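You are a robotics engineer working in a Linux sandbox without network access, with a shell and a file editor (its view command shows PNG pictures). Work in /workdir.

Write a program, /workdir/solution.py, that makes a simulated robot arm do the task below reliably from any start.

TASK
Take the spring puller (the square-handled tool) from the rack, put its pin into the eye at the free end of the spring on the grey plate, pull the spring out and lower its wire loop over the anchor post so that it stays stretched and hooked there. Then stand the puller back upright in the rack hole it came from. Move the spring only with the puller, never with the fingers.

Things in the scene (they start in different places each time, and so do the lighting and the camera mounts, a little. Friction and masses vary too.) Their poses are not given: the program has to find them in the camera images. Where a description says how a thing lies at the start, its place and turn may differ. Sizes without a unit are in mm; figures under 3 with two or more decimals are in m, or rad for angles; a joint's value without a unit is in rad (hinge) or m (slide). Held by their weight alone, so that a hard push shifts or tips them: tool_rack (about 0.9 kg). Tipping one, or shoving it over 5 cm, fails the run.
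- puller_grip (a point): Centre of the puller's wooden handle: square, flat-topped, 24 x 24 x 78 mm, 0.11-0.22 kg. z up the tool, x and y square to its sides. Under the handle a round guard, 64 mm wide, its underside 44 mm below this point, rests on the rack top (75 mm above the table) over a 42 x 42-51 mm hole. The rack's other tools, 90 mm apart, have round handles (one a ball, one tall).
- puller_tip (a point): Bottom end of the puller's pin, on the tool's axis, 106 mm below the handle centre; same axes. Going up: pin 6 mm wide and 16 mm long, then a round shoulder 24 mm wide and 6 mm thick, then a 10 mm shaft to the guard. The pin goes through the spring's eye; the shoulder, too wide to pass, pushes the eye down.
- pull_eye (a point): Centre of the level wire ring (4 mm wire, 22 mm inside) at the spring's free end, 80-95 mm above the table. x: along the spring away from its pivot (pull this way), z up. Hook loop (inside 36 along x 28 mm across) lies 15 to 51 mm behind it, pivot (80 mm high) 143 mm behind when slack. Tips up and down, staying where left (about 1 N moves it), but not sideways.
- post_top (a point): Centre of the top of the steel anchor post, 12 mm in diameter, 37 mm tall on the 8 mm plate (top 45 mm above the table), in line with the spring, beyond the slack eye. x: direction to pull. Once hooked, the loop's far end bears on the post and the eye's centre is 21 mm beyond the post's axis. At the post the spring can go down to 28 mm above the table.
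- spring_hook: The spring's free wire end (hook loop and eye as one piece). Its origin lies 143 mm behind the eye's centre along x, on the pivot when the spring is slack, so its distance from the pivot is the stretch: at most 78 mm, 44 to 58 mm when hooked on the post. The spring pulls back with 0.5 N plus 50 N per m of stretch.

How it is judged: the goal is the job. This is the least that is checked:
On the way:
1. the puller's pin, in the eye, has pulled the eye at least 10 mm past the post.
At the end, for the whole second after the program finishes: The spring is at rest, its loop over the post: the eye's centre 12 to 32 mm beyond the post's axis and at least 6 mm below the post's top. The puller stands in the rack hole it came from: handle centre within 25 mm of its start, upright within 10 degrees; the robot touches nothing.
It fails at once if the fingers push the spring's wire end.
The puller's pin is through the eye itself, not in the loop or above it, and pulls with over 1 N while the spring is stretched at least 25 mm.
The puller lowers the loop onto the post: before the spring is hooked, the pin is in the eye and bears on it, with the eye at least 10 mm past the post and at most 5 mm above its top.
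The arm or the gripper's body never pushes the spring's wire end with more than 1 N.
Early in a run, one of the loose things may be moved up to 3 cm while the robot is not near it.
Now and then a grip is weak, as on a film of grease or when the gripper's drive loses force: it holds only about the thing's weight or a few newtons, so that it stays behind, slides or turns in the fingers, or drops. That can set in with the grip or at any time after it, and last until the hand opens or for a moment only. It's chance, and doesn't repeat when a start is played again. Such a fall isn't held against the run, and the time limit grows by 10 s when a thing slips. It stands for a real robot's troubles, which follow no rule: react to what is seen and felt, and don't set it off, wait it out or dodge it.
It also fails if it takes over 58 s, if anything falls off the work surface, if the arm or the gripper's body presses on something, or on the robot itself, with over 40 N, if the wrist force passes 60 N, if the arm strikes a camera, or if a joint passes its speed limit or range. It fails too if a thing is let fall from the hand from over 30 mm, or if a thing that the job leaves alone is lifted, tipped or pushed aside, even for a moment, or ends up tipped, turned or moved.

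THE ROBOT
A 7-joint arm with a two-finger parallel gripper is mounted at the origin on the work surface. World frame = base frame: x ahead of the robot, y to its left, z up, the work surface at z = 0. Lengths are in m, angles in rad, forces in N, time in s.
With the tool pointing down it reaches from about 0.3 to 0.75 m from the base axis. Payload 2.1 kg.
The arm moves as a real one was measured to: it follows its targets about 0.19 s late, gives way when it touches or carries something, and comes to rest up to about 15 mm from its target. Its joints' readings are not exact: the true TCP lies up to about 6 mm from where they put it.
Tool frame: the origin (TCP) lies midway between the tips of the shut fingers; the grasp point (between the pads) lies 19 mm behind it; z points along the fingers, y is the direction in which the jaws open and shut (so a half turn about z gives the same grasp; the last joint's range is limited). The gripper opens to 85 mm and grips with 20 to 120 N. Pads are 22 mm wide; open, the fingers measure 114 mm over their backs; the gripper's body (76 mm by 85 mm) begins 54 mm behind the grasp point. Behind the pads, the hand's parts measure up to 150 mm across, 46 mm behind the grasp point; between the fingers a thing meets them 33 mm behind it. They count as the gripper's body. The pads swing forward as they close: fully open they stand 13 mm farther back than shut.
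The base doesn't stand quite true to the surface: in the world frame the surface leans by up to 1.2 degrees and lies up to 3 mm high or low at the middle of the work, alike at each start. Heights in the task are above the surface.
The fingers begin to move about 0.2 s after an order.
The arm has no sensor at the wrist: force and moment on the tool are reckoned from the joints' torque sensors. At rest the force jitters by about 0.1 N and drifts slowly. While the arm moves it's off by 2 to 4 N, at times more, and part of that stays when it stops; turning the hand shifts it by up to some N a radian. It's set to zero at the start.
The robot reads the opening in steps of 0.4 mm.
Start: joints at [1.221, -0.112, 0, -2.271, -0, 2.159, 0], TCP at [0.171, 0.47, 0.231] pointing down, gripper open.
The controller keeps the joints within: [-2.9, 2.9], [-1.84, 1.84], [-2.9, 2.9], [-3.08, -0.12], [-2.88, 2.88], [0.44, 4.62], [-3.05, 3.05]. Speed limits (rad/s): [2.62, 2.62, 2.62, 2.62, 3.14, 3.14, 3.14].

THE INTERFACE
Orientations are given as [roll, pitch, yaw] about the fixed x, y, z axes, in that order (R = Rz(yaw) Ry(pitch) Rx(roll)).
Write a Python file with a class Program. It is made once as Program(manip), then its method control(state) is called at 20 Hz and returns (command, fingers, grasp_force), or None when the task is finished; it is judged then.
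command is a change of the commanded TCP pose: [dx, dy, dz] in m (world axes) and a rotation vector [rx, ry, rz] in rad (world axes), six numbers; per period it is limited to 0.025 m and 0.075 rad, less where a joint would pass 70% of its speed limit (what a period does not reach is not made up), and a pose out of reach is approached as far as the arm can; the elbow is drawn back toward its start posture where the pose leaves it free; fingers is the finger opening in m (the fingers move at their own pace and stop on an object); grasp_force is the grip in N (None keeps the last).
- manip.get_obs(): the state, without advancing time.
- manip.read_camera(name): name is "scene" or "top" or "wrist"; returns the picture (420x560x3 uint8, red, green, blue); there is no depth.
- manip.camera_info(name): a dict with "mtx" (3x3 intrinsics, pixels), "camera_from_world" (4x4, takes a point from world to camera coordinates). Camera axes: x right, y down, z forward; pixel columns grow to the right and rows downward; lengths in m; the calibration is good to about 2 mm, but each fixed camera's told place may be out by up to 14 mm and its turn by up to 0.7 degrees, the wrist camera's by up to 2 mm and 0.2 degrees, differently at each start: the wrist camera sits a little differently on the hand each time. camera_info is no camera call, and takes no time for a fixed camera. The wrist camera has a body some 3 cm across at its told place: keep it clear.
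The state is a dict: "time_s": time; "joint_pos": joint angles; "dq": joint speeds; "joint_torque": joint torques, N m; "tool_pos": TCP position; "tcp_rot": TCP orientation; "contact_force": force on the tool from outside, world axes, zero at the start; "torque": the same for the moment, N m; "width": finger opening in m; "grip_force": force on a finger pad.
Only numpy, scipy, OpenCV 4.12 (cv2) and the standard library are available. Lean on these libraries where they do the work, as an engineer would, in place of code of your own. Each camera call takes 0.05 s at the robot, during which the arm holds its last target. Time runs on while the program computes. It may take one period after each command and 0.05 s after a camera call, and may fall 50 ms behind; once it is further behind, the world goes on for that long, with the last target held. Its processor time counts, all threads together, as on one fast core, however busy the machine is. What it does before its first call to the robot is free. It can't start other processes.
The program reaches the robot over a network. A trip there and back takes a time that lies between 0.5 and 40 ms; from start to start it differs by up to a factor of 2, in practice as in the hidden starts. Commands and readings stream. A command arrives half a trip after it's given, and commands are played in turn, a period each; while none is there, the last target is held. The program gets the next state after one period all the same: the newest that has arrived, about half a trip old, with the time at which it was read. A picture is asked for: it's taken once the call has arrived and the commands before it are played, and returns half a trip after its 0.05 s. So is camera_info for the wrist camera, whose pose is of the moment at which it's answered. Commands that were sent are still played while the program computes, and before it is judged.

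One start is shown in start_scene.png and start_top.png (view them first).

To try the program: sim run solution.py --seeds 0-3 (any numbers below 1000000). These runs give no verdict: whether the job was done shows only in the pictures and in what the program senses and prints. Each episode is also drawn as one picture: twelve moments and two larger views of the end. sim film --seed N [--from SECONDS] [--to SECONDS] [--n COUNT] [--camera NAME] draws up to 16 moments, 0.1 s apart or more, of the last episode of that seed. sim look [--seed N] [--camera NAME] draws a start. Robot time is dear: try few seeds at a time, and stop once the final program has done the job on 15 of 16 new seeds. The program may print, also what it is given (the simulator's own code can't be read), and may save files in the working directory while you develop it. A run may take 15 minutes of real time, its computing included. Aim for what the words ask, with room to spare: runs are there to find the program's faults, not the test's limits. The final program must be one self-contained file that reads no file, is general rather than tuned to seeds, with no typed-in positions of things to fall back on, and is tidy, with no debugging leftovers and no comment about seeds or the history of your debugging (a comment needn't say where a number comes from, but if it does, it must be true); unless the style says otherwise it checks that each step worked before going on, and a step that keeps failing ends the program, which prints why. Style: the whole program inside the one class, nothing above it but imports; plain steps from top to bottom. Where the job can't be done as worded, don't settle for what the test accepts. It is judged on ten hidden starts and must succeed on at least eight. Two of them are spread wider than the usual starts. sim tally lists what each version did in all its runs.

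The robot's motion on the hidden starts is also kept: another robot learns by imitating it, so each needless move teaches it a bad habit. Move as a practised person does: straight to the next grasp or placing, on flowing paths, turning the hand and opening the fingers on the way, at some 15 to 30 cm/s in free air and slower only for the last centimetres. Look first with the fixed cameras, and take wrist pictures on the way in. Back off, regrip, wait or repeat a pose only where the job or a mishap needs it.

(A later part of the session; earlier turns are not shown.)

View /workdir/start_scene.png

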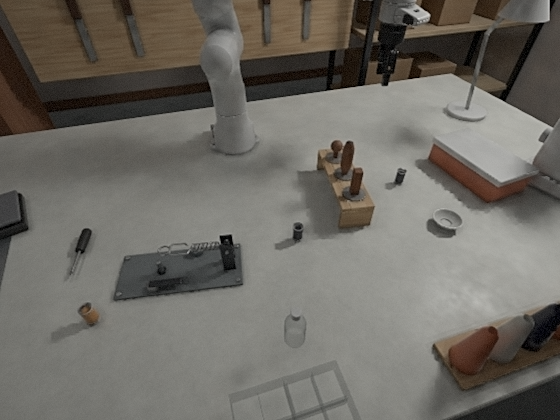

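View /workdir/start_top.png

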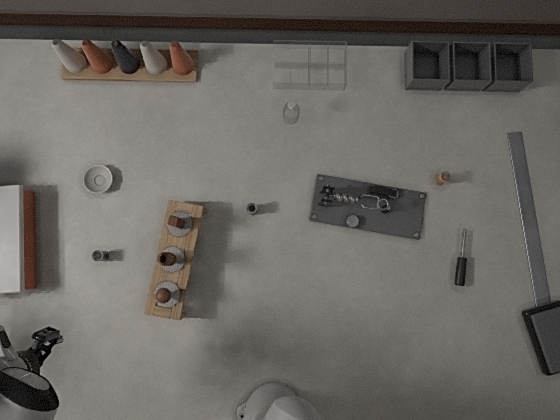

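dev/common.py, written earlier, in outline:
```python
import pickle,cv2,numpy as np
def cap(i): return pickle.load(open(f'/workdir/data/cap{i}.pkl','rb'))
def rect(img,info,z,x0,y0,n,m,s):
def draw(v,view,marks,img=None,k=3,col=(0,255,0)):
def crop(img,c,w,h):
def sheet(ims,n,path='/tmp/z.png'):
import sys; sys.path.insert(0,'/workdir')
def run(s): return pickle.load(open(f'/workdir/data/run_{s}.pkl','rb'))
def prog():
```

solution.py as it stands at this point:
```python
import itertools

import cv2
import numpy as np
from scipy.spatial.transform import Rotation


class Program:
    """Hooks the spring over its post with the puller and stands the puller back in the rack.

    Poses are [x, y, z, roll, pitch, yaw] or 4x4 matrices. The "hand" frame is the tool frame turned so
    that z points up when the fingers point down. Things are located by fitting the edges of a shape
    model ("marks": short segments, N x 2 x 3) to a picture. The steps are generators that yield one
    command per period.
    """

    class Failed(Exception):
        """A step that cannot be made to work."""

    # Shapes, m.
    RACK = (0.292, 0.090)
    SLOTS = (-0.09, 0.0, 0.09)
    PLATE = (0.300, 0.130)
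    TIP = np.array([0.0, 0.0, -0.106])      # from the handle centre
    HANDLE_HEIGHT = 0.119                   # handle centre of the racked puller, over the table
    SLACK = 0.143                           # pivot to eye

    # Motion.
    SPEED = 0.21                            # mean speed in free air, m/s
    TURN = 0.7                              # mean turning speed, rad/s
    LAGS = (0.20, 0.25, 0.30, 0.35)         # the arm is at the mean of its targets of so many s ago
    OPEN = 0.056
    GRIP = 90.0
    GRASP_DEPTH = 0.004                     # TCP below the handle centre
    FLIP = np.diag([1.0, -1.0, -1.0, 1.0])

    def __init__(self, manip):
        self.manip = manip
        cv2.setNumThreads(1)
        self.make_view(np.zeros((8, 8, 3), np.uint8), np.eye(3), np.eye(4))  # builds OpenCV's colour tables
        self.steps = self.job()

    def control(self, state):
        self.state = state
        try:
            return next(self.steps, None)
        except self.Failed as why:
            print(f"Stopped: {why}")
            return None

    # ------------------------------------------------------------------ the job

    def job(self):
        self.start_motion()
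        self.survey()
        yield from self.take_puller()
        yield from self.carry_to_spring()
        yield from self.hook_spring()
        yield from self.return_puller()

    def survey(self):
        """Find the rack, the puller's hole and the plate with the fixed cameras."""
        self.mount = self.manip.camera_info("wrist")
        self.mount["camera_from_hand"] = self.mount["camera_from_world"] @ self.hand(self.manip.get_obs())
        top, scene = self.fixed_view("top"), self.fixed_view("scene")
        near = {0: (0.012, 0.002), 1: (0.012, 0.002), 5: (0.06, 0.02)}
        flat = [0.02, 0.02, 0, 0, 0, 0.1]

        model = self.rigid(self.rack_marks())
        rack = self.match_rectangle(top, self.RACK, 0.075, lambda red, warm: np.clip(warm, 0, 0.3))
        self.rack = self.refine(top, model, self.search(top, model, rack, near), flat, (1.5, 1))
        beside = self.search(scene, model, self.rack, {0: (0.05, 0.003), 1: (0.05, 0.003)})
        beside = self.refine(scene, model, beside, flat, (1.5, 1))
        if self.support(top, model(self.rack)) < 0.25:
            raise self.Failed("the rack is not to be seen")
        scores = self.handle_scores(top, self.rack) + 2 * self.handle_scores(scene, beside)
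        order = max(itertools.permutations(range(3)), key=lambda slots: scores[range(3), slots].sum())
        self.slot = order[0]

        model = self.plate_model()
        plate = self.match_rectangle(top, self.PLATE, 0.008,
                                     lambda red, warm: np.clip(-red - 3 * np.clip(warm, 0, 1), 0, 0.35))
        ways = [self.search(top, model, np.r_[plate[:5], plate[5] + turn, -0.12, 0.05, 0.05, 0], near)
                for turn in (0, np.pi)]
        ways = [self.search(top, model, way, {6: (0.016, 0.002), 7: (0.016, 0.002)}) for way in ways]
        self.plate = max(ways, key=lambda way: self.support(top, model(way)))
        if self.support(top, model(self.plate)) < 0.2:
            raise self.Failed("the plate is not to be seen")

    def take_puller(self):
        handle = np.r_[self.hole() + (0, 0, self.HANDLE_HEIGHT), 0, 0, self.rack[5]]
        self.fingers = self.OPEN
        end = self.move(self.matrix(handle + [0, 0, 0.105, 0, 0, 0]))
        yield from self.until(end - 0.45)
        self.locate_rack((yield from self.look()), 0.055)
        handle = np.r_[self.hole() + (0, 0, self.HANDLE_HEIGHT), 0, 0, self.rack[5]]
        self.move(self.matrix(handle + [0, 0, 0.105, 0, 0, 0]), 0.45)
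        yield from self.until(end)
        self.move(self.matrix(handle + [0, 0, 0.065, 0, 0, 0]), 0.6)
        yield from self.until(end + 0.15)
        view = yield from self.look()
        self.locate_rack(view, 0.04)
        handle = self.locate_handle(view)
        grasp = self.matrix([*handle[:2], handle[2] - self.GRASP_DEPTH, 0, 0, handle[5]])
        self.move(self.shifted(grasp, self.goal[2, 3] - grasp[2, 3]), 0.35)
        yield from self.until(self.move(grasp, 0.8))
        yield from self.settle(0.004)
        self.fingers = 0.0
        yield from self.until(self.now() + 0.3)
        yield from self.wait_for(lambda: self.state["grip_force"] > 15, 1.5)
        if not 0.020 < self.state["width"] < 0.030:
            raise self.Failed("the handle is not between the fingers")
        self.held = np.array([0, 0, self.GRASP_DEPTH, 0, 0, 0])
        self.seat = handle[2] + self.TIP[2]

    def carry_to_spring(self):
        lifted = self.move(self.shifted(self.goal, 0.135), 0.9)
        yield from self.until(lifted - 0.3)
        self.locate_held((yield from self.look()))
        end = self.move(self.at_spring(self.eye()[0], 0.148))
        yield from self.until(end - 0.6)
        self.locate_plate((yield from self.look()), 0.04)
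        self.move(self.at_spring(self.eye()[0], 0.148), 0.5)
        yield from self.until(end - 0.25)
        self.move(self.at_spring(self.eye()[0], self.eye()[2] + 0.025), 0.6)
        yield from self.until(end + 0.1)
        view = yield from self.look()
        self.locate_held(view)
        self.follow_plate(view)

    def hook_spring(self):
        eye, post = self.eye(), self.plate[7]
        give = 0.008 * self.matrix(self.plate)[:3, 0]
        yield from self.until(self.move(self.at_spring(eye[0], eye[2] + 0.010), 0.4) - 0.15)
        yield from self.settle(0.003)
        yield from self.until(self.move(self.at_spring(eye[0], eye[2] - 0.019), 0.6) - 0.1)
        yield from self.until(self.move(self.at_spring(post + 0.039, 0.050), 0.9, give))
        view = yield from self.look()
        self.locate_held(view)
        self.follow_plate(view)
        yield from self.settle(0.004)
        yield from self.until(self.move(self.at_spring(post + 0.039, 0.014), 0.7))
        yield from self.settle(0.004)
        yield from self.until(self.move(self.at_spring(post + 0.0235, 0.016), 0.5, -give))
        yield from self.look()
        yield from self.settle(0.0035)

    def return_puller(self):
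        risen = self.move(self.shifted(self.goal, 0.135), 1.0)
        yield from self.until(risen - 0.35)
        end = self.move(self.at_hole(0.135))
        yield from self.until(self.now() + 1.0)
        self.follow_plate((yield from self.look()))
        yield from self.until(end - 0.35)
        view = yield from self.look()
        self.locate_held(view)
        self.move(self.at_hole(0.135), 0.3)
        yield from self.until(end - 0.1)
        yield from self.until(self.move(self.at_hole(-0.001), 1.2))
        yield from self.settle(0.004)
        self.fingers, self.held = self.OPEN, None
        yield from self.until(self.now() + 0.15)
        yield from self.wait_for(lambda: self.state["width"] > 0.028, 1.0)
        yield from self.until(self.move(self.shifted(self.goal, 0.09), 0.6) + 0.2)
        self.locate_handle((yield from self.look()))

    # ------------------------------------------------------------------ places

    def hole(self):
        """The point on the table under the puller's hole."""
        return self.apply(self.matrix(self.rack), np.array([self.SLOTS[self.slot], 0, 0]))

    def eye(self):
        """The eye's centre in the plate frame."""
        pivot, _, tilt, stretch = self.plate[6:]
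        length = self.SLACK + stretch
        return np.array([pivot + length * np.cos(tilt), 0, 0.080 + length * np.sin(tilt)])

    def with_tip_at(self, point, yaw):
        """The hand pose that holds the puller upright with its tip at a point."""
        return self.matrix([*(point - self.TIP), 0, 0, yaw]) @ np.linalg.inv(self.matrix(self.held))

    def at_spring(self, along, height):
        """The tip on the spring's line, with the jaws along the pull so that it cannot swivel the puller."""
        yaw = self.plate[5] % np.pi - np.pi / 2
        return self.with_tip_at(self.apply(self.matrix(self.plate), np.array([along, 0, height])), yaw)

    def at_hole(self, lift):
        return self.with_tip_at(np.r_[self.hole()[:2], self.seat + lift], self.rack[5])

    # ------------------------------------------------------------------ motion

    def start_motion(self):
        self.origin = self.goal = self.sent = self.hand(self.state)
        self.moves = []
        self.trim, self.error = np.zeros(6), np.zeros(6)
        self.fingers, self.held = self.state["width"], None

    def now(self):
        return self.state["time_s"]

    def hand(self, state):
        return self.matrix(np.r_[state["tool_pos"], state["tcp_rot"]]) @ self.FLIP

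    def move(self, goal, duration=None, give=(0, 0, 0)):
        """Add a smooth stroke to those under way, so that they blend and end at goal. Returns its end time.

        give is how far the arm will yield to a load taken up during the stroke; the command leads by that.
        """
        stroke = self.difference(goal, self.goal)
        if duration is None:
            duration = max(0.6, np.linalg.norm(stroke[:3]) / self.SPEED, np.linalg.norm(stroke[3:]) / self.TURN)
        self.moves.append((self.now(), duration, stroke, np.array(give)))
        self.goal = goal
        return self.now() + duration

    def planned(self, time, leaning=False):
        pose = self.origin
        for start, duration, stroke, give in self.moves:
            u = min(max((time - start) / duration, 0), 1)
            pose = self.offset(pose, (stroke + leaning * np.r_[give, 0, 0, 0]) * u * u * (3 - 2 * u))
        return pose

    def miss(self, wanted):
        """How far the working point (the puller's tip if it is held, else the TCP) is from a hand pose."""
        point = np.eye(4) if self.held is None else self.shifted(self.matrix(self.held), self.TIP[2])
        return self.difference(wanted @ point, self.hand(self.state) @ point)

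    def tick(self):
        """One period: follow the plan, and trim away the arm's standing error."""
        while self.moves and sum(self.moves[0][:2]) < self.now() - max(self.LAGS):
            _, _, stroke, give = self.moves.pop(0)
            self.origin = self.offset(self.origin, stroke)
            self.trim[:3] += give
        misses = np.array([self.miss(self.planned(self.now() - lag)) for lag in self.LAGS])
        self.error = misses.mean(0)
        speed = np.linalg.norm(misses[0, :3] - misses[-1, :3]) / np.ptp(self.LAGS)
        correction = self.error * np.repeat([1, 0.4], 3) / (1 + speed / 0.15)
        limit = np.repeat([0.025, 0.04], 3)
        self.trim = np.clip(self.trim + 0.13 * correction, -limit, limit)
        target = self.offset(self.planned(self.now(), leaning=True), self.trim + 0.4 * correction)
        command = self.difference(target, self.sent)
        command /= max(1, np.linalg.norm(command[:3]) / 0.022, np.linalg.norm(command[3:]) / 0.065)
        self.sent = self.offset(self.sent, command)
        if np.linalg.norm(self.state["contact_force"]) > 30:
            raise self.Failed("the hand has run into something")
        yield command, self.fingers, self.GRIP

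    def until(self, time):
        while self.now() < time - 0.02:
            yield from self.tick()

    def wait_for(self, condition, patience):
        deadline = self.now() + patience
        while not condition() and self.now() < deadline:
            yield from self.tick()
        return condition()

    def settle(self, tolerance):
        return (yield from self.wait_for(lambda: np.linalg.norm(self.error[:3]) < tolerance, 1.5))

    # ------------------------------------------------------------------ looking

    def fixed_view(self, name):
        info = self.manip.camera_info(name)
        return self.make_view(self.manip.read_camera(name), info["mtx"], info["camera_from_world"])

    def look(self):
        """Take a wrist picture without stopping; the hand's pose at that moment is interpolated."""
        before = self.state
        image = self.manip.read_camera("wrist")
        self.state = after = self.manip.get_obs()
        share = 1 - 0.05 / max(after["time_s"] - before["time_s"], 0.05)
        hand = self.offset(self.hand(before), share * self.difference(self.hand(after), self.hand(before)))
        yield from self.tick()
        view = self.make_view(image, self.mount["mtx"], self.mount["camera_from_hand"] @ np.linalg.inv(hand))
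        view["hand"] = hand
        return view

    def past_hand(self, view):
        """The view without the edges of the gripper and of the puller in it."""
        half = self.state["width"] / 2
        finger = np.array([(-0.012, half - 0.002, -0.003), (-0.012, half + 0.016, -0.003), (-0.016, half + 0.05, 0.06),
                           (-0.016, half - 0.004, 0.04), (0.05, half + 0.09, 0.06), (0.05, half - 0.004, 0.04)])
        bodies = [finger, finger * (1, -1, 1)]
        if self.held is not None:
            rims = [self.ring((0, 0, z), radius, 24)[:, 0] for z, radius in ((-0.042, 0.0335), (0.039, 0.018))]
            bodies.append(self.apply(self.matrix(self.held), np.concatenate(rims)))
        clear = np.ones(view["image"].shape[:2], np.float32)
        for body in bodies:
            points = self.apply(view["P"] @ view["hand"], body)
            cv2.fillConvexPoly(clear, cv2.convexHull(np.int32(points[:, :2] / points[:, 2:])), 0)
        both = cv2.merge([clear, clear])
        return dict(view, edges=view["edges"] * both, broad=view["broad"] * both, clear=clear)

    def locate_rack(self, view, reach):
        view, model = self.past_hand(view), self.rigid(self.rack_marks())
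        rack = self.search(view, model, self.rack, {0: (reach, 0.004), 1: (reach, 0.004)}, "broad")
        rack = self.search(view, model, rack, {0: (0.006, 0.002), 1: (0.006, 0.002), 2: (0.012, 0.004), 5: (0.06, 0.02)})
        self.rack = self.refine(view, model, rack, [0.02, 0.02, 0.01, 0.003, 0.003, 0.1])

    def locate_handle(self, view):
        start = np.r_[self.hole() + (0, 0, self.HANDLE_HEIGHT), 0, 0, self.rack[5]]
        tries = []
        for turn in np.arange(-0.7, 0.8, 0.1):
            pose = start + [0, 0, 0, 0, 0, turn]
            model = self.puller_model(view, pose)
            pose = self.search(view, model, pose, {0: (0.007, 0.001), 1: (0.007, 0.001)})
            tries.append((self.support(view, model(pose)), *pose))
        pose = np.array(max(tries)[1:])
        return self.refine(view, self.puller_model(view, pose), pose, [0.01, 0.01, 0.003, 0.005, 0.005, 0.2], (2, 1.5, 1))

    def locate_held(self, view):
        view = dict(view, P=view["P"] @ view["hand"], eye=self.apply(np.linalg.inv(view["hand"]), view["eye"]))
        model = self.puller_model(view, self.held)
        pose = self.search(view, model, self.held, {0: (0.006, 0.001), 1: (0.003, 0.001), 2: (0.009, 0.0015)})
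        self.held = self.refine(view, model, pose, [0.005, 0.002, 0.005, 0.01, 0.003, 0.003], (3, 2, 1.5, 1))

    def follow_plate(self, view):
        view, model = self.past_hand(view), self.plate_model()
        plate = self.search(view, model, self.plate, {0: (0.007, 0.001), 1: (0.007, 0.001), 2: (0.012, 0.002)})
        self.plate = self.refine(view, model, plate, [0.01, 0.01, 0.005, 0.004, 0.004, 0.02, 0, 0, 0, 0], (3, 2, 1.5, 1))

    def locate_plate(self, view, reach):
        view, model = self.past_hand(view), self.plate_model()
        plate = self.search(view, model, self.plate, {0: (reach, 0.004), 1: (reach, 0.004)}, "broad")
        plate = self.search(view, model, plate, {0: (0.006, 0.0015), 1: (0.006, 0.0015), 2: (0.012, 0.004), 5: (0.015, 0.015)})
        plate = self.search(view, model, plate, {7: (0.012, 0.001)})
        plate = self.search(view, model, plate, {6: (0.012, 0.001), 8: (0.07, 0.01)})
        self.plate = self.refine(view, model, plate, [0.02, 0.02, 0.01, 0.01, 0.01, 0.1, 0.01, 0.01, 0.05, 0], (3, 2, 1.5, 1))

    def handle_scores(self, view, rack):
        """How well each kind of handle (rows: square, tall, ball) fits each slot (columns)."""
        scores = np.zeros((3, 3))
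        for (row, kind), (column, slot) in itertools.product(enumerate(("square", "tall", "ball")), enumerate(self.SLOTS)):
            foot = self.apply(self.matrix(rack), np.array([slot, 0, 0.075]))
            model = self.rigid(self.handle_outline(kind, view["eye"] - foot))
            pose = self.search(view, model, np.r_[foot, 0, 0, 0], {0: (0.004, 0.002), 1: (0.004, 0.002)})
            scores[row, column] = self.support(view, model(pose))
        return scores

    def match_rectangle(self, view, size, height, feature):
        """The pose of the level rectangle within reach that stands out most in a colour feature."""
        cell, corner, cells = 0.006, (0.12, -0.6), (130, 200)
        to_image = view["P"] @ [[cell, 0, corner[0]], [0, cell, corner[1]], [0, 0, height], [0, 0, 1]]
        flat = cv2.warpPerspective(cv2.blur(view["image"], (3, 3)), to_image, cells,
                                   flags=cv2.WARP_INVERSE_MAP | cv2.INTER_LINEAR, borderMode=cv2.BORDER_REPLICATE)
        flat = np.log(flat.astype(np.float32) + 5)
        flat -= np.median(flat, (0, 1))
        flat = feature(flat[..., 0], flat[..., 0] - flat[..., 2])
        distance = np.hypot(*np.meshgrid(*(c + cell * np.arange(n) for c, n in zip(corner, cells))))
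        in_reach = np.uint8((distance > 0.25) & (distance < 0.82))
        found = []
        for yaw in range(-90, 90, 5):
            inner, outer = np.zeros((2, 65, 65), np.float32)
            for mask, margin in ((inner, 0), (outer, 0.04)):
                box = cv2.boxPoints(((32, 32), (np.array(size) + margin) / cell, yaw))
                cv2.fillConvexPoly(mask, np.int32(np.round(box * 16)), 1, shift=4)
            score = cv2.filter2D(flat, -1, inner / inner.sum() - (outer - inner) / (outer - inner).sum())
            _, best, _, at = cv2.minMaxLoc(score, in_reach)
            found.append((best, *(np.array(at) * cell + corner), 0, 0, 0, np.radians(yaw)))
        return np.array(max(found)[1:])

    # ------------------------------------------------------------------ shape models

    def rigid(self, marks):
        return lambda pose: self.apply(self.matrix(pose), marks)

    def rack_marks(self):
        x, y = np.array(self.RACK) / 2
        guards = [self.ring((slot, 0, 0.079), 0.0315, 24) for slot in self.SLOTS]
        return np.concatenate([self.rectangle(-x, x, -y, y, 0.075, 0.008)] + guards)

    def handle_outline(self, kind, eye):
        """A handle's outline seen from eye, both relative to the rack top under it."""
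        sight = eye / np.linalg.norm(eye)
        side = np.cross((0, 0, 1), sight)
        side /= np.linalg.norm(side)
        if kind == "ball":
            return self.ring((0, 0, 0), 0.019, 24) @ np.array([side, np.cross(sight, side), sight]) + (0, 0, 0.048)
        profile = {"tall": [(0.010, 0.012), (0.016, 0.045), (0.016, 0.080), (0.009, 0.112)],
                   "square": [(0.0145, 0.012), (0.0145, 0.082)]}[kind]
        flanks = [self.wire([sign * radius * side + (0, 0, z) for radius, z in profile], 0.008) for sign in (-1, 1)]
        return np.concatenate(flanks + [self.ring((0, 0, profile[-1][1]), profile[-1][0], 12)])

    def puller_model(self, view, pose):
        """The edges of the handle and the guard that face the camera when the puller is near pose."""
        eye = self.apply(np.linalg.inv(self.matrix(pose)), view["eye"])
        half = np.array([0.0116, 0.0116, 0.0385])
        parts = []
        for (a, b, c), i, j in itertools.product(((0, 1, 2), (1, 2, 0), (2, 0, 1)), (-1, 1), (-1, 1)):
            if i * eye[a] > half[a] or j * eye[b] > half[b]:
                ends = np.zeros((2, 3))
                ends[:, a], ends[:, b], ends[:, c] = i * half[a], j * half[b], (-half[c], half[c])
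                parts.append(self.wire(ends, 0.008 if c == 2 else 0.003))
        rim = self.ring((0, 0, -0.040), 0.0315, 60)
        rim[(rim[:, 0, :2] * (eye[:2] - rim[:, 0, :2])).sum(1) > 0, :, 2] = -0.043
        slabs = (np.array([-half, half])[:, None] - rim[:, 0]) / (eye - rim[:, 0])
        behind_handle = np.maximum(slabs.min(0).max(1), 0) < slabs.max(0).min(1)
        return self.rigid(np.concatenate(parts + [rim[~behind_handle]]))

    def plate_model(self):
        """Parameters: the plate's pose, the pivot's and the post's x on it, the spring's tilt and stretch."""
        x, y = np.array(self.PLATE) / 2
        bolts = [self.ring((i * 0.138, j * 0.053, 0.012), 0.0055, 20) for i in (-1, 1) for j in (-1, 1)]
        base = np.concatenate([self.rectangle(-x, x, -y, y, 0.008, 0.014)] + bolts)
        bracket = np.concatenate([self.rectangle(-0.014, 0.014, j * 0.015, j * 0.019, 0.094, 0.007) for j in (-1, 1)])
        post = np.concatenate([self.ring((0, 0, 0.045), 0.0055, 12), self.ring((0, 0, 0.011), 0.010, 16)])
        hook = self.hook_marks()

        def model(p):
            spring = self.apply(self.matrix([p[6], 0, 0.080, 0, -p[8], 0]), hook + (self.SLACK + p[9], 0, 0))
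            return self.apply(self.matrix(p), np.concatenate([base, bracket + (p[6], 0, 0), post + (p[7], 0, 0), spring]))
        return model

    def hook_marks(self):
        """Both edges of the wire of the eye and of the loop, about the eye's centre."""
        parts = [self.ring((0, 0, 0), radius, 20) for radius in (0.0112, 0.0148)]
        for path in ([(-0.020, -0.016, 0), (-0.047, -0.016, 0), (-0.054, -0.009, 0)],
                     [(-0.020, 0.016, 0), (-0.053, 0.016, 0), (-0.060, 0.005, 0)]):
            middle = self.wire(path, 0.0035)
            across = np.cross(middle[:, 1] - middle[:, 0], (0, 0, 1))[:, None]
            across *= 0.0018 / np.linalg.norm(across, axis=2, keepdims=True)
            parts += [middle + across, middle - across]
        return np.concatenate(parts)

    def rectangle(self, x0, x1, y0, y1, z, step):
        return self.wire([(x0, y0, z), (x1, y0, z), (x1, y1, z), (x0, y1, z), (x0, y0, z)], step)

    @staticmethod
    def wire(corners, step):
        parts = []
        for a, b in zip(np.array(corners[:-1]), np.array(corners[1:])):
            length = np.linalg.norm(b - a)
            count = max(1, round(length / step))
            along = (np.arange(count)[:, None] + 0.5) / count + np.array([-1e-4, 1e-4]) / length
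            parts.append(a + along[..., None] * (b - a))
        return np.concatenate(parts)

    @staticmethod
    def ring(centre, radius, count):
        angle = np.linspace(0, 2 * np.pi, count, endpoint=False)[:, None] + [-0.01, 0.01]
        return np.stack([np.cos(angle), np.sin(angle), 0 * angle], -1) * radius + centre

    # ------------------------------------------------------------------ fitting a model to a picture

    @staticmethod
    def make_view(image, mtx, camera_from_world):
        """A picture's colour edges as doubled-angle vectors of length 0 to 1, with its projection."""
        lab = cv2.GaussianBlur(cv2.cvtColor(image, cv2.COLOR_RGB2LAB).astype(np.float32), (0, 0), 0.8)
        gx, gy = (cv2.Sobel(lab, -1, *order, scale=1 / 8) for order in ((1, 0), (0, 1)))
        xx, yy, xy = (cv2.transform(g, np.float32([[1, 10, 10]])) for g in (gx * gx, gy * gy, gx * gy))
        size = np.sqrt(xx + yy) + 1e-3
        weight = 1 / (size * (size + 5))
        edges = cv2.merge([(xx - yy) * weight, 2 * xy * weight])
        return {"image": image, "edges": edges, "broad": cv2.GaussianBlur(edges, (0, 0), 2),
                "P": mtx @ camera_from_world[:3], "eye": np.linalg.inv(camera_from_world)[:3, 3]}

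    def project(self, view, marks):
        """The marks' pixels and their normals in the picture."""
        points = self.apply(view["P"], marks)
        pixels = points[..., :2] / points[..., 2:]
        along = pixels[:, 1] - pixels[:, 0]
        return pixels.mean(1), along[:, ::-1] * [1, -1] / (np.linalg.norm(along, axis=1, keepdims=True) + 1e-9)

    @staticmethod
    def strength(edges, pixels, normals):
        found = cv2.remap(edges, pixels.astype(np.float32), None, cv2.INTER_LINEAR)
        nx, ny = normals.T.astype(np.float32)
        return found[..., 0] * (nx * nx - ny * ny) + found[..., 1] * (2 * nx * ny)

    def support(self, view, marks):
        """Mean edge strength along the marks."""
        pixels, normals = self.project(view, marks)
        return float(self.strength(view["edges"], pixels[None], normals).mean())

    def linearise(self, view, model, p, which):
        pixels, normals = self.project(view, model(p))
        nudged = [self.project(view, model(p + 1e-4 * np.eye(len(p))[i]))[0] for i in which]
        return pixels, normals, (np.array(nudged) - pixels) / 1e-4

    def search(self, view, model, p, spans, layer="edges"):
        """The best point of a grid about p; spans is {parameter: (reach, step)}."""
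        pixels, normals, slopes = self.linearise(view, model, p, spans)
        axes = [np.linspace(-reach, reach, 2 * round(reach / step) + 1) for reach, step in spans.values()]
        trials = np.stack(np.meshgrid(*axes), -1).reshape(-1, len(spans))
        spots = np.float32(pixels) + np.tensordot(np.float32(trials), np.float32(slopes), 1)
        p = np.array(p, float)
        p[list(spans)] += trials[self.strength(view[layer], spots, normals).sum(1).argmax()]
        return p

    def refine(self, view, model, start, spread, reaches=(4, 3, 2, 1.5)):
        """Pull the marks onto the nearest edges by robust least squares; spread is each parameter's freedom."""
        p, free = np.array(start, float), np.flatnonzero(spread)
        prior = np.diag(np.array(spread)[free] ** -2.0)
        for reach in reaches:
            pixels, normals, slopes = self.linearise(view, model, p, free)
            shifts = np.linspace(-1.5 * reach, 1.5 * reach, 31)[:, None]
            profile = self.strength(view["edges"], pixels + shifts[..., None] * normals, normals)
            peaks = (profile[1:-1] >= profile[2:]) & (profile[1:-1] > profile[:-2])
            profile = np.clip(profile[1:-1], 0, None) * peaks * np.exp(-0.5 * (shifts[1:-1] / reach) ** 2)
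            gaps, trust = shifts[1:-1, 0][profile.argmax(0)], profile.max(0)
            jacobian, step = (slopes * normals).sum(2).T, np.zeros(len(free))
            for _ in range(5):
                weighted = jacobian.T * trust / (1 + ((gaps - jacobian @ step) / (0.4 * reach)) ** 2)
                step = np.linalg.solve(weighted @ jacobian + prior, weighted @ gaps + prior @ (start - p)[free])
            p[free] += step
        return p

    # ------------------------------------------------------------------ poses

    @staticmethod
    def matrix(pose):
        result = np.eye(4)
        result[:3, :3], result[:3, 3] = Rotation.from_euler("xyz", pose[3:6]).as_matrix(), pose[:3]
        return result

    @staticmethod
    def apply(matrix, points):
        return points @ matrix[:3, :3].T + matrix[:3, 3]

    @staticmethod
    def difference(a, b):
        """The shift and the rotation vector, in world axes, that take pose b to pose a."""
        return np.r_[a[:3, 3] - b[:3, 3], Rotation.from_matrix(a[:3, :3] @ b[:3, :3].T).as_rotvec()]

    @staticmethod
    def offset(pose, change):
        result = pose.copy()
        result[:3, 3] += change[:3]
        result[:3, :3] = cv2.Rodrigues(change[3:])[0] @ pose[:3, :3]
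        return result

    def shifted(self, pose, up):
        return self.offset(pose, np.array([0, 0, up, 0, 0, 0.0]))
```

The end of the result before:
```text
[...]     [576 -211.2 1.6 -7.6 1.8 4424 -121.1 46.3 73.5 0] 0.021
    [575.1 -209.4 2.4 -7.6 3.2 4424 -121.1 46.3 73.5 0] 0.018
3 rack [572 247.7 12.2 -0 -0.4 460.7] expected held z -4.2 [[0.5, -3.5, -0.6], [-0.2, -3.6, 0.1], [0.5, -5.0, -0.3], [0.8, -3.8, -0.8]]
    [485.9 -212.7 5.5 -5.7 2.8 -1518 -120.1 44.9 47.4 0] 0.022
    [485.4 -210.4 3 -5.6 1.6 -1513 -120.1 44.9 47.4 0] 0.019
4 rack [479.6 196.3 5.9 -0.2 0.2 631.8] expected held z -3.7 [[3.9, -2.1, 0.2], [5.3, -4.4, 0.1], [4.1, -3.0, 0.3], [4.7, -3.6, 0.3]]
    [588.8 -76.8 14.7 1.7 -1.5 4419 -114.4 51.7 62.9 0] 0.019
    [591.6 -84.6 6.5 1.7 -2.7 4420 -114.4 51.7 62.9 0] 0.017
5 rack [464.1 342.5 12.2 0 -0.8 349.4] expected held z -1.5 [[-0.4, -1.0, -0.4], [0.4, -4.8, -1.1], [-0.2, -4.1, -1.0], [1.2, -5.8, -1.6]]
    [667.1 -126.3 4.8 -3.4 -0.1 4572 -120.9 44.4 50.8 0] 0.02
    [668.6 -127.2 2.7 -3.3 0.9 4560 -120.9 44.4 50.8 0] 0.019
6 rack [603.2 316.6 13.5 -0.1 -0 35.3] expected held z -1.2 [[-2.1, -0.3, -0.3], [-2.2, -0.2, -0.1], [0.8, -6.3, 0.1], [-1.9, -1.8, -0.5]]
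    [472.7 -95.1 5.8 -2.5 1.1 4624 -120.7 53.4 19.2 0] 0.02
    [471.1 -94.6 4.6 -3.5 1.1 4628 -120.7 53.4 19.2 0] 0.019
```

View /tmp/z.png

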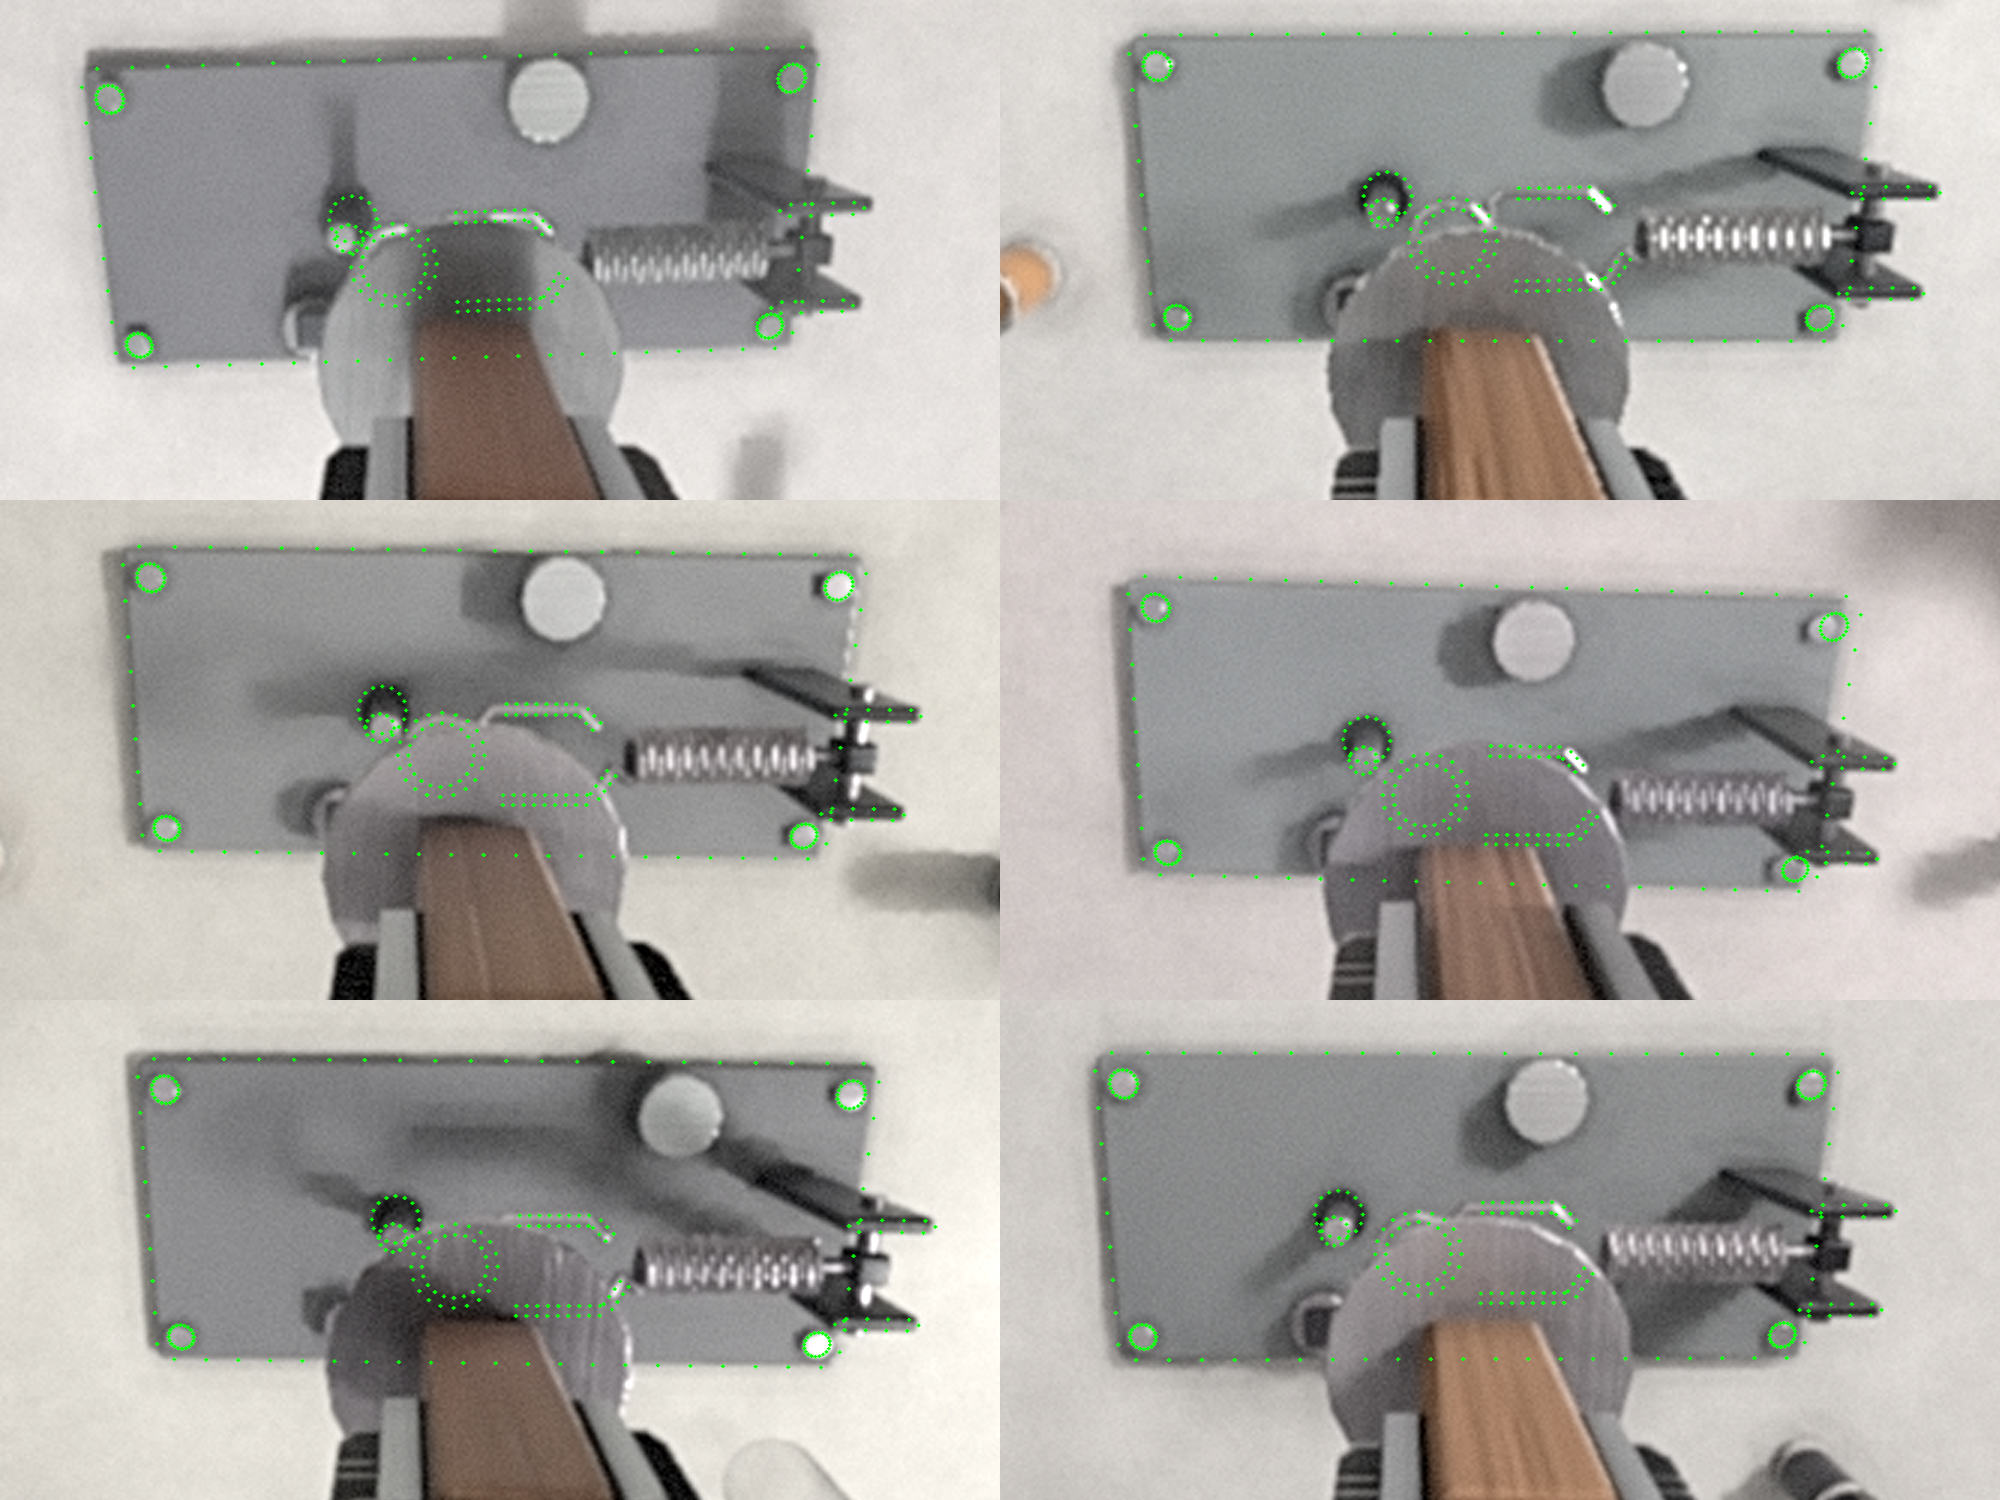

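```bash
cd /workdir; python3 - <<'E'
s=open('solution.py').read()
def rep(a,b):
    global s
    assert s.count(a)==1,(a,s.count(a)); s=s.replace(a,b)
def between(a,b,new):
    global s
    i=s.index(a); j=s.index(b,i); s=s[:i]+new+s[j:]
rep('''    # Shapes, m.
''','''    class Mishap(Exception):
        """Trouble that putting the puller in the rack and gripping it afresh can mend."""

    # Shapes, m.
''')
rep('''    SLACK = 0.143 ''','''    PIVOT = np.array([-0.1205, 0.0, 0.080])  # from the plate's centre, on the table
    SLACK = 0.143 ''')
between("    def job(self)","    def survey",'''    def job(self):
        self.start_motion()
        self.survey()
        self.hooked = False
        for attempt in range(5):
            try:
                if attempt:
                    yield from self.recover()
                if not self.hooked:
                    yield from self.take_puller()
                    yield from self.lift_puller()
                    yield from self.hook_spring()
                    yield from self.rack_puller()
                yield from self.withdraw()
                return
            except self.Mishap as why:
                print(f"Mishap at {self.now():.1f} s: {why}")
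        raise self.Failed("too many mishaps")

''')
between("        ways = [self.search(top, model, np.r_","        self.plate = max",'''        ways = [self.search(top, model, np.r_[plate[:5], plate[5] + turn, 0.048, 0.05, 0], near) for turn in (0, np.pi)]
''')
between("    def take_puller","    # ------------------------------------------------------------------ places",'''    def take_puller(self):
        """Fly to the puller, looking on the way in, and grip its handle from above."""
        self.fingers = self.OPEN
        end = self.move(self.over_hole(0.105))
        yield from self.until(end - 0.4)
        if self.locate_rack((yield from self.look())):
            self.move(self.over_hole(0.105), 0.4)
            yield from self.until(end)
            self.move(self.over_hole(0.08), 0.5)
        yield from self.until(end + 0.15)
        for _ in range(3):
            view = yield from self.look()
            handle = self.locate_rack(view) and self.locate_racked_puller(view)
            if handle:
                break
            self.slot = self.puller_slot(self.handle_scores(self.past_hand(view), self.rack))
            yield from self.until(self.move(self.over_hole(0.13)) + 0.3)
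        else:
            raise self.Failed("the puller is not to be seen in the rack")
        yield from self.grip_racked(self.handle)

    def grip_racked(self, handle):
        grasp = self.matrix([*handle[:2], handle[2] - self.GRASP_DEPTH, 0, 0, handle[5]])
        above = self.shifted(grasp, self.goal[2, 3] - grasp[2, 3])
        aside = np.linalg.norm(self.difference(above, self.goal)[:3])
        yield from self.until(self.move(above, 0.4 + 5 * aside) - 0.4)
        yield from self.until(self.move(grasp, 0.8))
        yield from self.settle(0.004)
        yield from self.close_on(self.matrix([*handle[:3], 0, 0, handle[5]]))

    def close_on(self, puller):
        self.fingers = 0.0
        yield from self.until(self.now() + 0.3)
        yield from self.wait_for(lambda: self.state["grip_force"] > 15, 0.6)
        if not 0.020 < self.state["width"] < 0.030:
            raise self.Mishap("the handle is not between the fingers")
        self.held = self.pose(np.linalg.inv(self.hand(self.state)) @ puller)
        self.held[[1, 3, 5]] = 0    # the jaws centre and square the handle

    def lift_puller(self):
        lift = self.lift_between(self.at_spring(self.eye()[0], 0))
        yield from self.until(self.move(self.shifted(self.goal, lift), lift / 0.15) - 0.25)
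        self.check_grip((yield from self.look()))

    def hook_spring(self):
        for _ in range(3):
            yield from self.approach_eye()
            if (yield from self.pull_over_post()):
                yield from self.lower_onto_post()
            yield from self.leave_spring()
            if self.hooked:
                return
            print("The spring is not hooked; trying again.")
            self.halt()
        raise self.Failed("the spring would not hook")

    def approach_eye(self):
        end = self.move(self.at_spring(self.eye()[0], self.CARRY))
        yield from self.until(end - 0.6)
        view = yield from self.look()
        self.check_grip(view)
        if self.locate_plate(view):
            self.move(self.at_spring(self.eye()[0], self.CARRY), 0.5)
            yield from self.until(end - 0.25)
            self.move(self.at_spring(self.eye()[0], 0.118), 0.6)
        yield from self.until(end + 0.1)
        for _ in range(3):
            view = yield from self.look()
            self.check_grip(view)
            if self.locate_plate(view):
                return
            yield from self.until(self.move(self.at_spring(self.eye()[0] - 0.05, self.CARRY)) + 0.3)
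        raise self.Failed("the spring is not to be seen")

    def pull_over_post(self):
        """Put the pin through the eye and draw the loop over the post. Returns whether it is there."""
        eye, (post, tilt, _) = self.eye(), self.plate[6:]
        yield from self.until(self.move(self.at_spring(eye[0], eye[2] + 0.012), 0.4) - 0.15)
        yield from self.settle(0.003)
        depth = min(eye[2] - 0.019, 0.062)
        yield from self.until(self.move(self.at_spring(eye[0], depth), 0.65) - 0.1)

        self.pulled = post + self.PAST_POST + self.PLAY
        height = min(self.PIVOT[2] + (self.pulled - self.PIVOT[0]) * np.tan(tilt) - 0.018, 0.050)
        yield from self.until(self.move(self.at_spring(self.pulled, height), 0.9, self.give()))
        for _ in range(3):
            view = yield from self.look()
            self.locate_held(view)
            tip = self.apply(np.linalg.inv(self.matrix(self.plate)) @ view["hand"] @ self.matrix(self.held), self.TIP)
            if not self.locate_hook(view, tip + (-self.PLAY, 0, 0.015)):
                break
            short = self.pulled - tip[0]
            self.pulled = tip[0] + post + self.PAST_POST - self.eye()[0]
            if short < 0.015:
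                return True
            yield from self.until(self.move(self.at_spring(self.pulled, height), 0.5) + 0.2)
        yield from self.until(self.move(self.at_spring(eye[0], depth), 0.8, -self.give()))
        return False

    def lower_onto_post(self):
        """Press the loop down over the post, then ease back until the pin stands free in the eye."""
        self.move(self.at_spring(self.pulled, self.tip_height(self.goal)), 0.25)
        yield from self.settle(0.004)
        yield from self.until(self.move(self.at_spring(self.pulled, 0.013), 0.7))
        yield from self.settle(0.004)
        yield from self.until(self.move(self.at_spring(self.plate[6] + 0.0235, 0.015), 0.5, -self.give()))
        yield from self.settle(0.0035)

    def leave_spring(self):
        """Lift the pin out, set off for the rack and look back at the spring."""
        rise = self.CARRY - self.tip_height(self.goal)
        yield from self.until(self.move(self.shifted(self.goal, rise), 0.95) - 0.35)
        self.head_for_rack()
        start = self.hand(self.state)
        yield from self.wait_for(lambda: np.hypot(*self.difference(self.hand(self.state), start)[:2]) > 0.06, 2.0)
        view = yield from self.look()
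        self.locate_held(view)
        self.hooked = self.spring_is_hooked(view)

    def head_for_rack(self):
        self.lift = self.lift_between(self.goal)
        self.arrival = self.move(self.at_hole(self.lift))

    def rack_puller(self):
        yield from self.until(self.arrival - 0.35)
        view = yield from self.look()
        self.locate_held(view)
        self.locate_rack(view)
        end = self.move(self.at_hole(self.lift), max(0.3, self.time_to(self.at_hole(self.lift))))
        yield from self.until(end - 0.2)
        yield from self.until(self.move(self.at_hole(0), 0.3 + self.lift / 0.15))
        yield from self.settle(0.004)
        self.fingers, self.held = self.OPEN, None
        yield from self.until(self.now() + 0.15)
        if not (yield from self.wait_for(lambda: self.state["width"] > 0.028, 1.0)):
            raise self.Failed("the fingers do not open")

    def withdraw(self):
        yield from self.until(self.move(self.shifted(self.goal, 0.09), 0.6) + 0.2)
        view = yield from self.look()
        if not (self.locate_rack(view) and self.locate_racked_puller(view)):
            raise self.Mishap("the puller does not stand in its hole")

    def recover(self):
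        raise self.Failed("no recovery")
        yield

''')
between("    def eye(self)","    def with_tip_at",'''    def eye(self):
        """The eye's centre in the plate frame."""
        tilt, stretch = self.plate[7:]
        return self.PIVOT + (self.SLACK + stretch) * np.array([np.cos(tilt), 0, np.sin(tilt)])

    def give(self):
        """How far the arm yields to the stretched spring."""
        return 0.008 * self.matrix(self.plate)[:3, 0]

    def tip_height(self, hand):
        return self.apply(np.linalg.inv(self.matrix(self.plate)) @ hand @ self.matrix(self.held), self.TIP)[2]

    def lift_between(self, far):
        """How high the puller must be over its seat for a straight way to a far pose past the other handles."""
        way = far[:2, 3] - self.hole()[:2]
        along, across = self.matrix(self.rack)[:2, :2].T @ way / np.linalg.norm(way)
        neighbour_ahead = self.SLOTS[self.slot] * along <= 0
        return 0.195 if neighbour_ahead and 0.09 * abs(across) < 0.05 else 0.135

    def over_hole(self, height):
        """The hand pose at a height over the centre of the racked puller's handle."""
        return self.matrix([*(self.hole() + (0, 0, self.HANDLE_HEIGHT + height)), 0, 0, self.rack[5]])

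''')
rep("np.r_[self.hole()[:2], self.seat + lift], self.rack[5])","self.hole() + self.TIP + (0, 0, self.HANDLE_HEIGHT + lift), self.rack[5])")
rep('''    GRASP_DEPTH''','''    CARRY = 0.148                           # the tip's height on the way, clear of the spring's bracket
    PAST_POST = 0.031                       # the eye this far past the post puts the loop's middle over it
    PLAY = 0.008                            # of the pin in the eye
    GRASP_DEPTH''')
rep('''        scores = self.handle_scores(top, self.rack) + 2 * self.handle_scores(scene, beside)
        order = max(itertools.permutations(range(3)), key=lambda slots: scores[range(3), slots].sum())
        self.slot = order[0]
''','''        self.slot = self.puller_slot(self.handle_scores(top, self.rack) + 2 * self.handle_scores(scene, beside))
''')
rep('''    def match_rectangle''','''    @staticmethod
    def puller_slot(scores):
        return max(itertools.permutations(range(3)), key=lambda slots: scores[range(3), slots].sum())[0]

    def match_rectangle''')
rep('''        stroke = self.difference(goal, self.goal)
        if duration is None:
            duration = max(0.6, np.linalg.norm(stroke[:3]) / self.SPEED, np.linalg.norm(stroke[3:]) / self.TURN)
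        self.moves.append((self.now(), duration, stroke, np.array(give)))
        self.goal = goal
        return self.now() + duration
''','''        duration = duration or max(0.6, self.time_to(goal))
        self.moves.append((self.now(), duration, self.difference(goal, self.goal), np.array(give)))
        self.goal = goal
        return self.now() + duration

    def time_to(self, goal):
        stroke = self.difference(goal, self.goal)
        return max(np.linalg.norm(stroke[:3]) / self.SPEED, np.linalg.norm(stroke[3:]) / self.TURN)

    def halt(self):
        """Give up what is left of the strokes under way."""
        self.halted = self.now()
        self.origin = self.goal = self.planned(self.now())
        self.moves = []
''')
rep('''            raise self.Failed("the hand has run into something")
''','''            raise self.Failed("the hand has run into something")
        if self.held is not None and self.state["width"] < 0.016:
            self.held = None
            raise self.Mishap("the puller has left the fingers")
''')
between("    def locate_rack","    def handle_scores",'''    def locate_rack(self, view):
        view, model = self.past_hand(view), self.rigid(self.rack_marks())
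        rack = self.search(view, model, self.rack, {0: (0.06, 0.004), 1: (0.06, 0.004)}, "broad")
        rack = self.search(view, model, rack, {0: (0.006, 0.002), 1: (0.006, 0.002), 2: (0.012, 0.004), 5: (0.06, 0.02)})
        rack = self.refine(view, model, rack, [0.02, 0.02, 0.01, 0.003, 0.003, 0.1])
        found = self.support(view, model(rack)) > 0.2
        if found:
            self.rack = rack
        return found

    def locate_racked_puller(self, view):
        tries = []
        for turn in np.arange(-0.7, 0.8, 0.1):
            pose = self.pose(self.over_hole(0)) + [0, 0, 0, 0, 0, turn]
            model = self.puller_model(view, pose)
            pose = self.search(view, model, pose, {0: (0.014, 0.0014), 1: (0.010, 0.0014)})
            tries.append((self.support(view, model(pose)), *pose))
        pose = np.array(max(tries)[1:])
        model = self.puller_model(view, pose)
        self.handle = self.refine(view, model, pose, [0.01, 0.01, 0.001, 0.005, 0.005, 0.2], (2, 1.5, 1))
        return self.support(view, model(self.handle)) > 0.3

    def locate_held(self, view):
        """Follow the puller's pose in the hand. Returns whether it has slipped since the last picture."""
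        view = dict(view, P=view["P"] @ view["hand"], eye=self.apply(np.linalg.inv(view["hand"]), view["eye"]))
        model = self.puller_model(view, self.held)
        pose = self.search(view, model, self.held, {0: (0.005, 0.001), 1: (0.003, 0.001), 2: (0.006, 0.0015)})
        pose = self.refine(view, model, pose, [0.005, 0.002, 0.003, 0.01, 0.003, 0.003], (3, 2, 1.5, 1))
        slipped = self.support(view, model(pose)) < 0.28
        self.held = (self.held + pose) / 2
        return slipped

    def check_grip(self, view):
        if self.locate_held(view):
            raise self.Mishap("the puller has slipped in the fingers")

    def locate_plate(self, view):
        view, model = self.past_hand(view), self.plate_model()
        plate = self.search(view, model, self.plate, {0: (0.048, 0.004), 1: (0.048, 0.004)}, "broad")
        plate = self.search(view, model, plate, {0: (0.006, 0.0015), 1: (0.006, 0.0015), 2: (0.012, 0.003), 5: (0.015, 0.015)})
        plate = self.search(view, model, plate, {6: (0.008, 0.001), 7: (0.06, 0.01)})
        plate = self.refine(view, model, plate, [0.02, 0.02, 0.01, 0.005, 0.005, 0.1, 0.005, 0.03, 0], (3, 2, 1.5, 1))
        found = self.support(view, model(plate)) > 0.2
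        if found:
            self.plate = plate
        return found

    def locate_hook(self, view, eye):
        """Look for the hook with its eye near a point in the plate frame."""
        view, model = self.past_hand(view), self.plate_model(hook_only=True)
        x, _, z = eye - self.PIVOT
        plate = np.r_[self.plate[:7], np.arctan2(z, x), np.hypot(x, z) - self.SLACK]
        plate = self.search(view, model, plate, {7: (0.05, 0.005), 8: (0.012, 0.001)})
        plate = self.refine(view, model, plate, [0] * 7 + [0.02, 0.005], (2, 1.5, 1))
        pixels = self.project(view, model(plate))[0]
        seen = cv2.remap(view["clear"], np.float32(pixels[None]), None, cv2.INTER_NEAREST).mean()
        found = self.support(view, model(plate)) > 0.25 * max(seen, 0.2)
        if found:
            self.plate = plate
        return found

    def spring_is_hooked(self, view):
        self.locate_plate(view)
        if self.locate_hook(view, np.array([self.plate[6] + 0.021, 0, 0.032])):
            past, _, height = self.eye() - (self.plate[6], 0, 0)
            return 0.014 < past < 0.030 and height < 0.039
        return False

''')
between("    def plate_model","    def hook_marks",'''    def plate_model(self, hook_only=False):
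        """Parameters: the plate's pose, the post's x on it, the spring's tilt and its stretch."""
        x, y = np.array(self.PLATE) / 2
        bolts = [self.ring((i * 0.138, j * 0.053, 0.012), 0.0055, 20) for i in (-1, 1) for j in (-1, 1)]
        bracket = [self.rectangle(-0.0345 - 0.1, -0.1065, j * 0.015, j * 0.019, 0.094, 0.007) for j in (-1, 1)]
        base = np.concatenate([self.rectangle(-x, x, -y, y, 0.008, 0.014)] + bolts + bracket)
        post = np.concatenate([self.ring((0, 0, 0.045), 0.0055, 12), self.ring((0, 0, 0.011), 0.010, 16)])
        hook = self.hook_marks()

        def model(p):
            marks = self.apply(self.matrix([*self.PIVOT, 0, -p[7], 0]), hook + (self.SLACK + p[8], 0, 0))
            return self.apply(self.matrix(p), marks if hook_only else np.concatenate([marks, base, post + (p[6], 0, 0)]))
        return model

'''.replace("-0.0345 - 0.1","-0.1345"))
rep('''    @staticmethod
    def apply(''','''    @staticmethod
    def pose(matrix):
        return np.r_[matrix[:3, 3], Rotation.from_matrix(matrix[:3, :3]).as_euler("xyz")]

    @staticmethod
    def apply(''')
open('solution.py','w').write(s)
E
cd dev; cat > t10.py <<'E'
from common import *
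g=prog()
class M:
    def __init__(s,d): s.d=d
    def camera_info(s,n): return dict(s.d[n][1])
    def read_camera(s,n): return s.d[n][0]
    def get_obs(s): return s.d['st']
for i in range(16):
    g.manip=M(cap(i)); g.survey(); top=g.fixed_view('top'); m=g.plate_model()
    o=g.search(top,m,g.plate+[0,0,0,0,0,np.pi,0,0,0],{0:(.012,.002),1:(.012,.002),5:(.06,.02)})
    print(i,g.slot,np.round(g.rack[[0,1,5]],3),round(g.support(top,g.rigid(g.rack_marks())(g.rack)),2),np.round(g.plate[[0,1,5]],3),round(g.support(top,m(g.plate)),2),round(g.support(top,m(o)),2))
for s in range(1,7):
    V=run(s)['views']; w=view(g,V[3]); g.locate_rack(w); t=g.slot; r=[]
    for k in range(3):
        g.slot=k; g.locate_racked_puller(w); r.append(round(g.support(w,g.puller_model(w,g.handle)(g.handle)),2))
    print(s,t,r,np.round(g.rack,4),np.round(g.handle_scores(g.past_hand(w),g.rack),2).tolist())
E
python3 t10.py
```

```text
0 0 [0.481 0.344 0.029] 0.52 [0.442 -0.216 4.363] 0.32 0.22
1 1 [0.401 0.332 0.403] 0.53 [0.444 -0.032 -1.262] 0.38 0.3
2 1 [0.526 0.306 -0.045] 0.56 [0.588 -0.204 4.431] 0.32 0.23
3 0 [0.575 0.246 0.463] 0.54 [0.488 -0.216 -1.504] 0.3 0.21
4 0 [0.473 0.201 0.618] 0.58 [0.58 -0.078 4.411] 0.31 0.23
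5 1 [0.464 0.344 0.34] 0.55 [0.666 -0.12 4.558] 0.32 0.29
6 0 [0.599 0.316 0.041] 0.53 [0.468 -0.096 4.625] 0.33 0.3
7 2 [0.469 0.178 -0.327] 0.57 [0.618 -0.16 4.518] 0.31 0.24
8 0 [0.516 0.261 0.043] 0.56 [0.534 -0.228 -1.376] 0.46 0.34
9 0 [0.564 0.253 0.546] 0.53 [0.52 -0.118 -1.376] 0.32 0.27
10 2 [0.521 0.238 -0.025] 0.53 [0.652 -0.19 4.451] 0.32 0.25
11 1 [0.417 0.14 -0.093] 0.57 [0.416 -0.204 4.383] 0.4 0.32
12 0 [0.509 0.294 0.259] 0.59 [0.6 -0.214 4.471] 0.29 0.22
13 0 [0.512 0.165 0.137] 0.57 [0.622 -0.206 4.538] 0.32 0.3
14 0 [0.551 0.198 0.145] 0.59 [0.504 -0.26 -1.309] 0.32 0.23
15 1 [0.512 0.344 0.194] 0.59 [0.568 -0.166 4.403] 0.43 0.35
1 1 [0.43, 0.47, 0.36] [0.418 0.3122 0.0052 -0.0004 0.0002 0.4053] [[0.15, 0.39, 0.44], [0.01, 0.16, 0.3], [0.57, 0.24, 0.21]]
2 1 [0.42, 0.51, 0.28] [0.5172 0.2982 0.005 -0.0001 -0.0007 -0.0431] [[0.41, 0.39, 0.03], [0.27, 0.25, 0.09], [0.48, 0.18, 0.56]]
3 0 [0.46, 0.39, 0.03] [0.5761 0.2501 0.0057 -0.0001 -0.0005 0.4599] [[0.3, 0.43, 0.04], [0.22, 0.35, 0.04], [0.17, 0.18, 0.03]]
4 0 [0.43, 0.35, 0.05] [0.4834 0.1989 0.0005 -0.0001 0.0001 0.6307] [[0.34, 0.36, 0.05], [0.16, 0.3, 0.04], [0.19, 0.25, 0.11]]
5 1 [0.42, 0.48, 0.3] [0.4657 0.3438 0.0048 0 -0.0007 0.3496] [[0.45, 0.31, 0.16], [0.2, 0.22, 0.18], [0.57, 0.17, 0.62]]
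6 0 [0.51, 0.29, 0.06] [0.608 0.3175 0.0057 -0.0001 0.0002 0.0384] [[0.38, 0.16, 0.02], [0.23, 0.13, 0.02], [0.21, 0.39, 0.12]]
```

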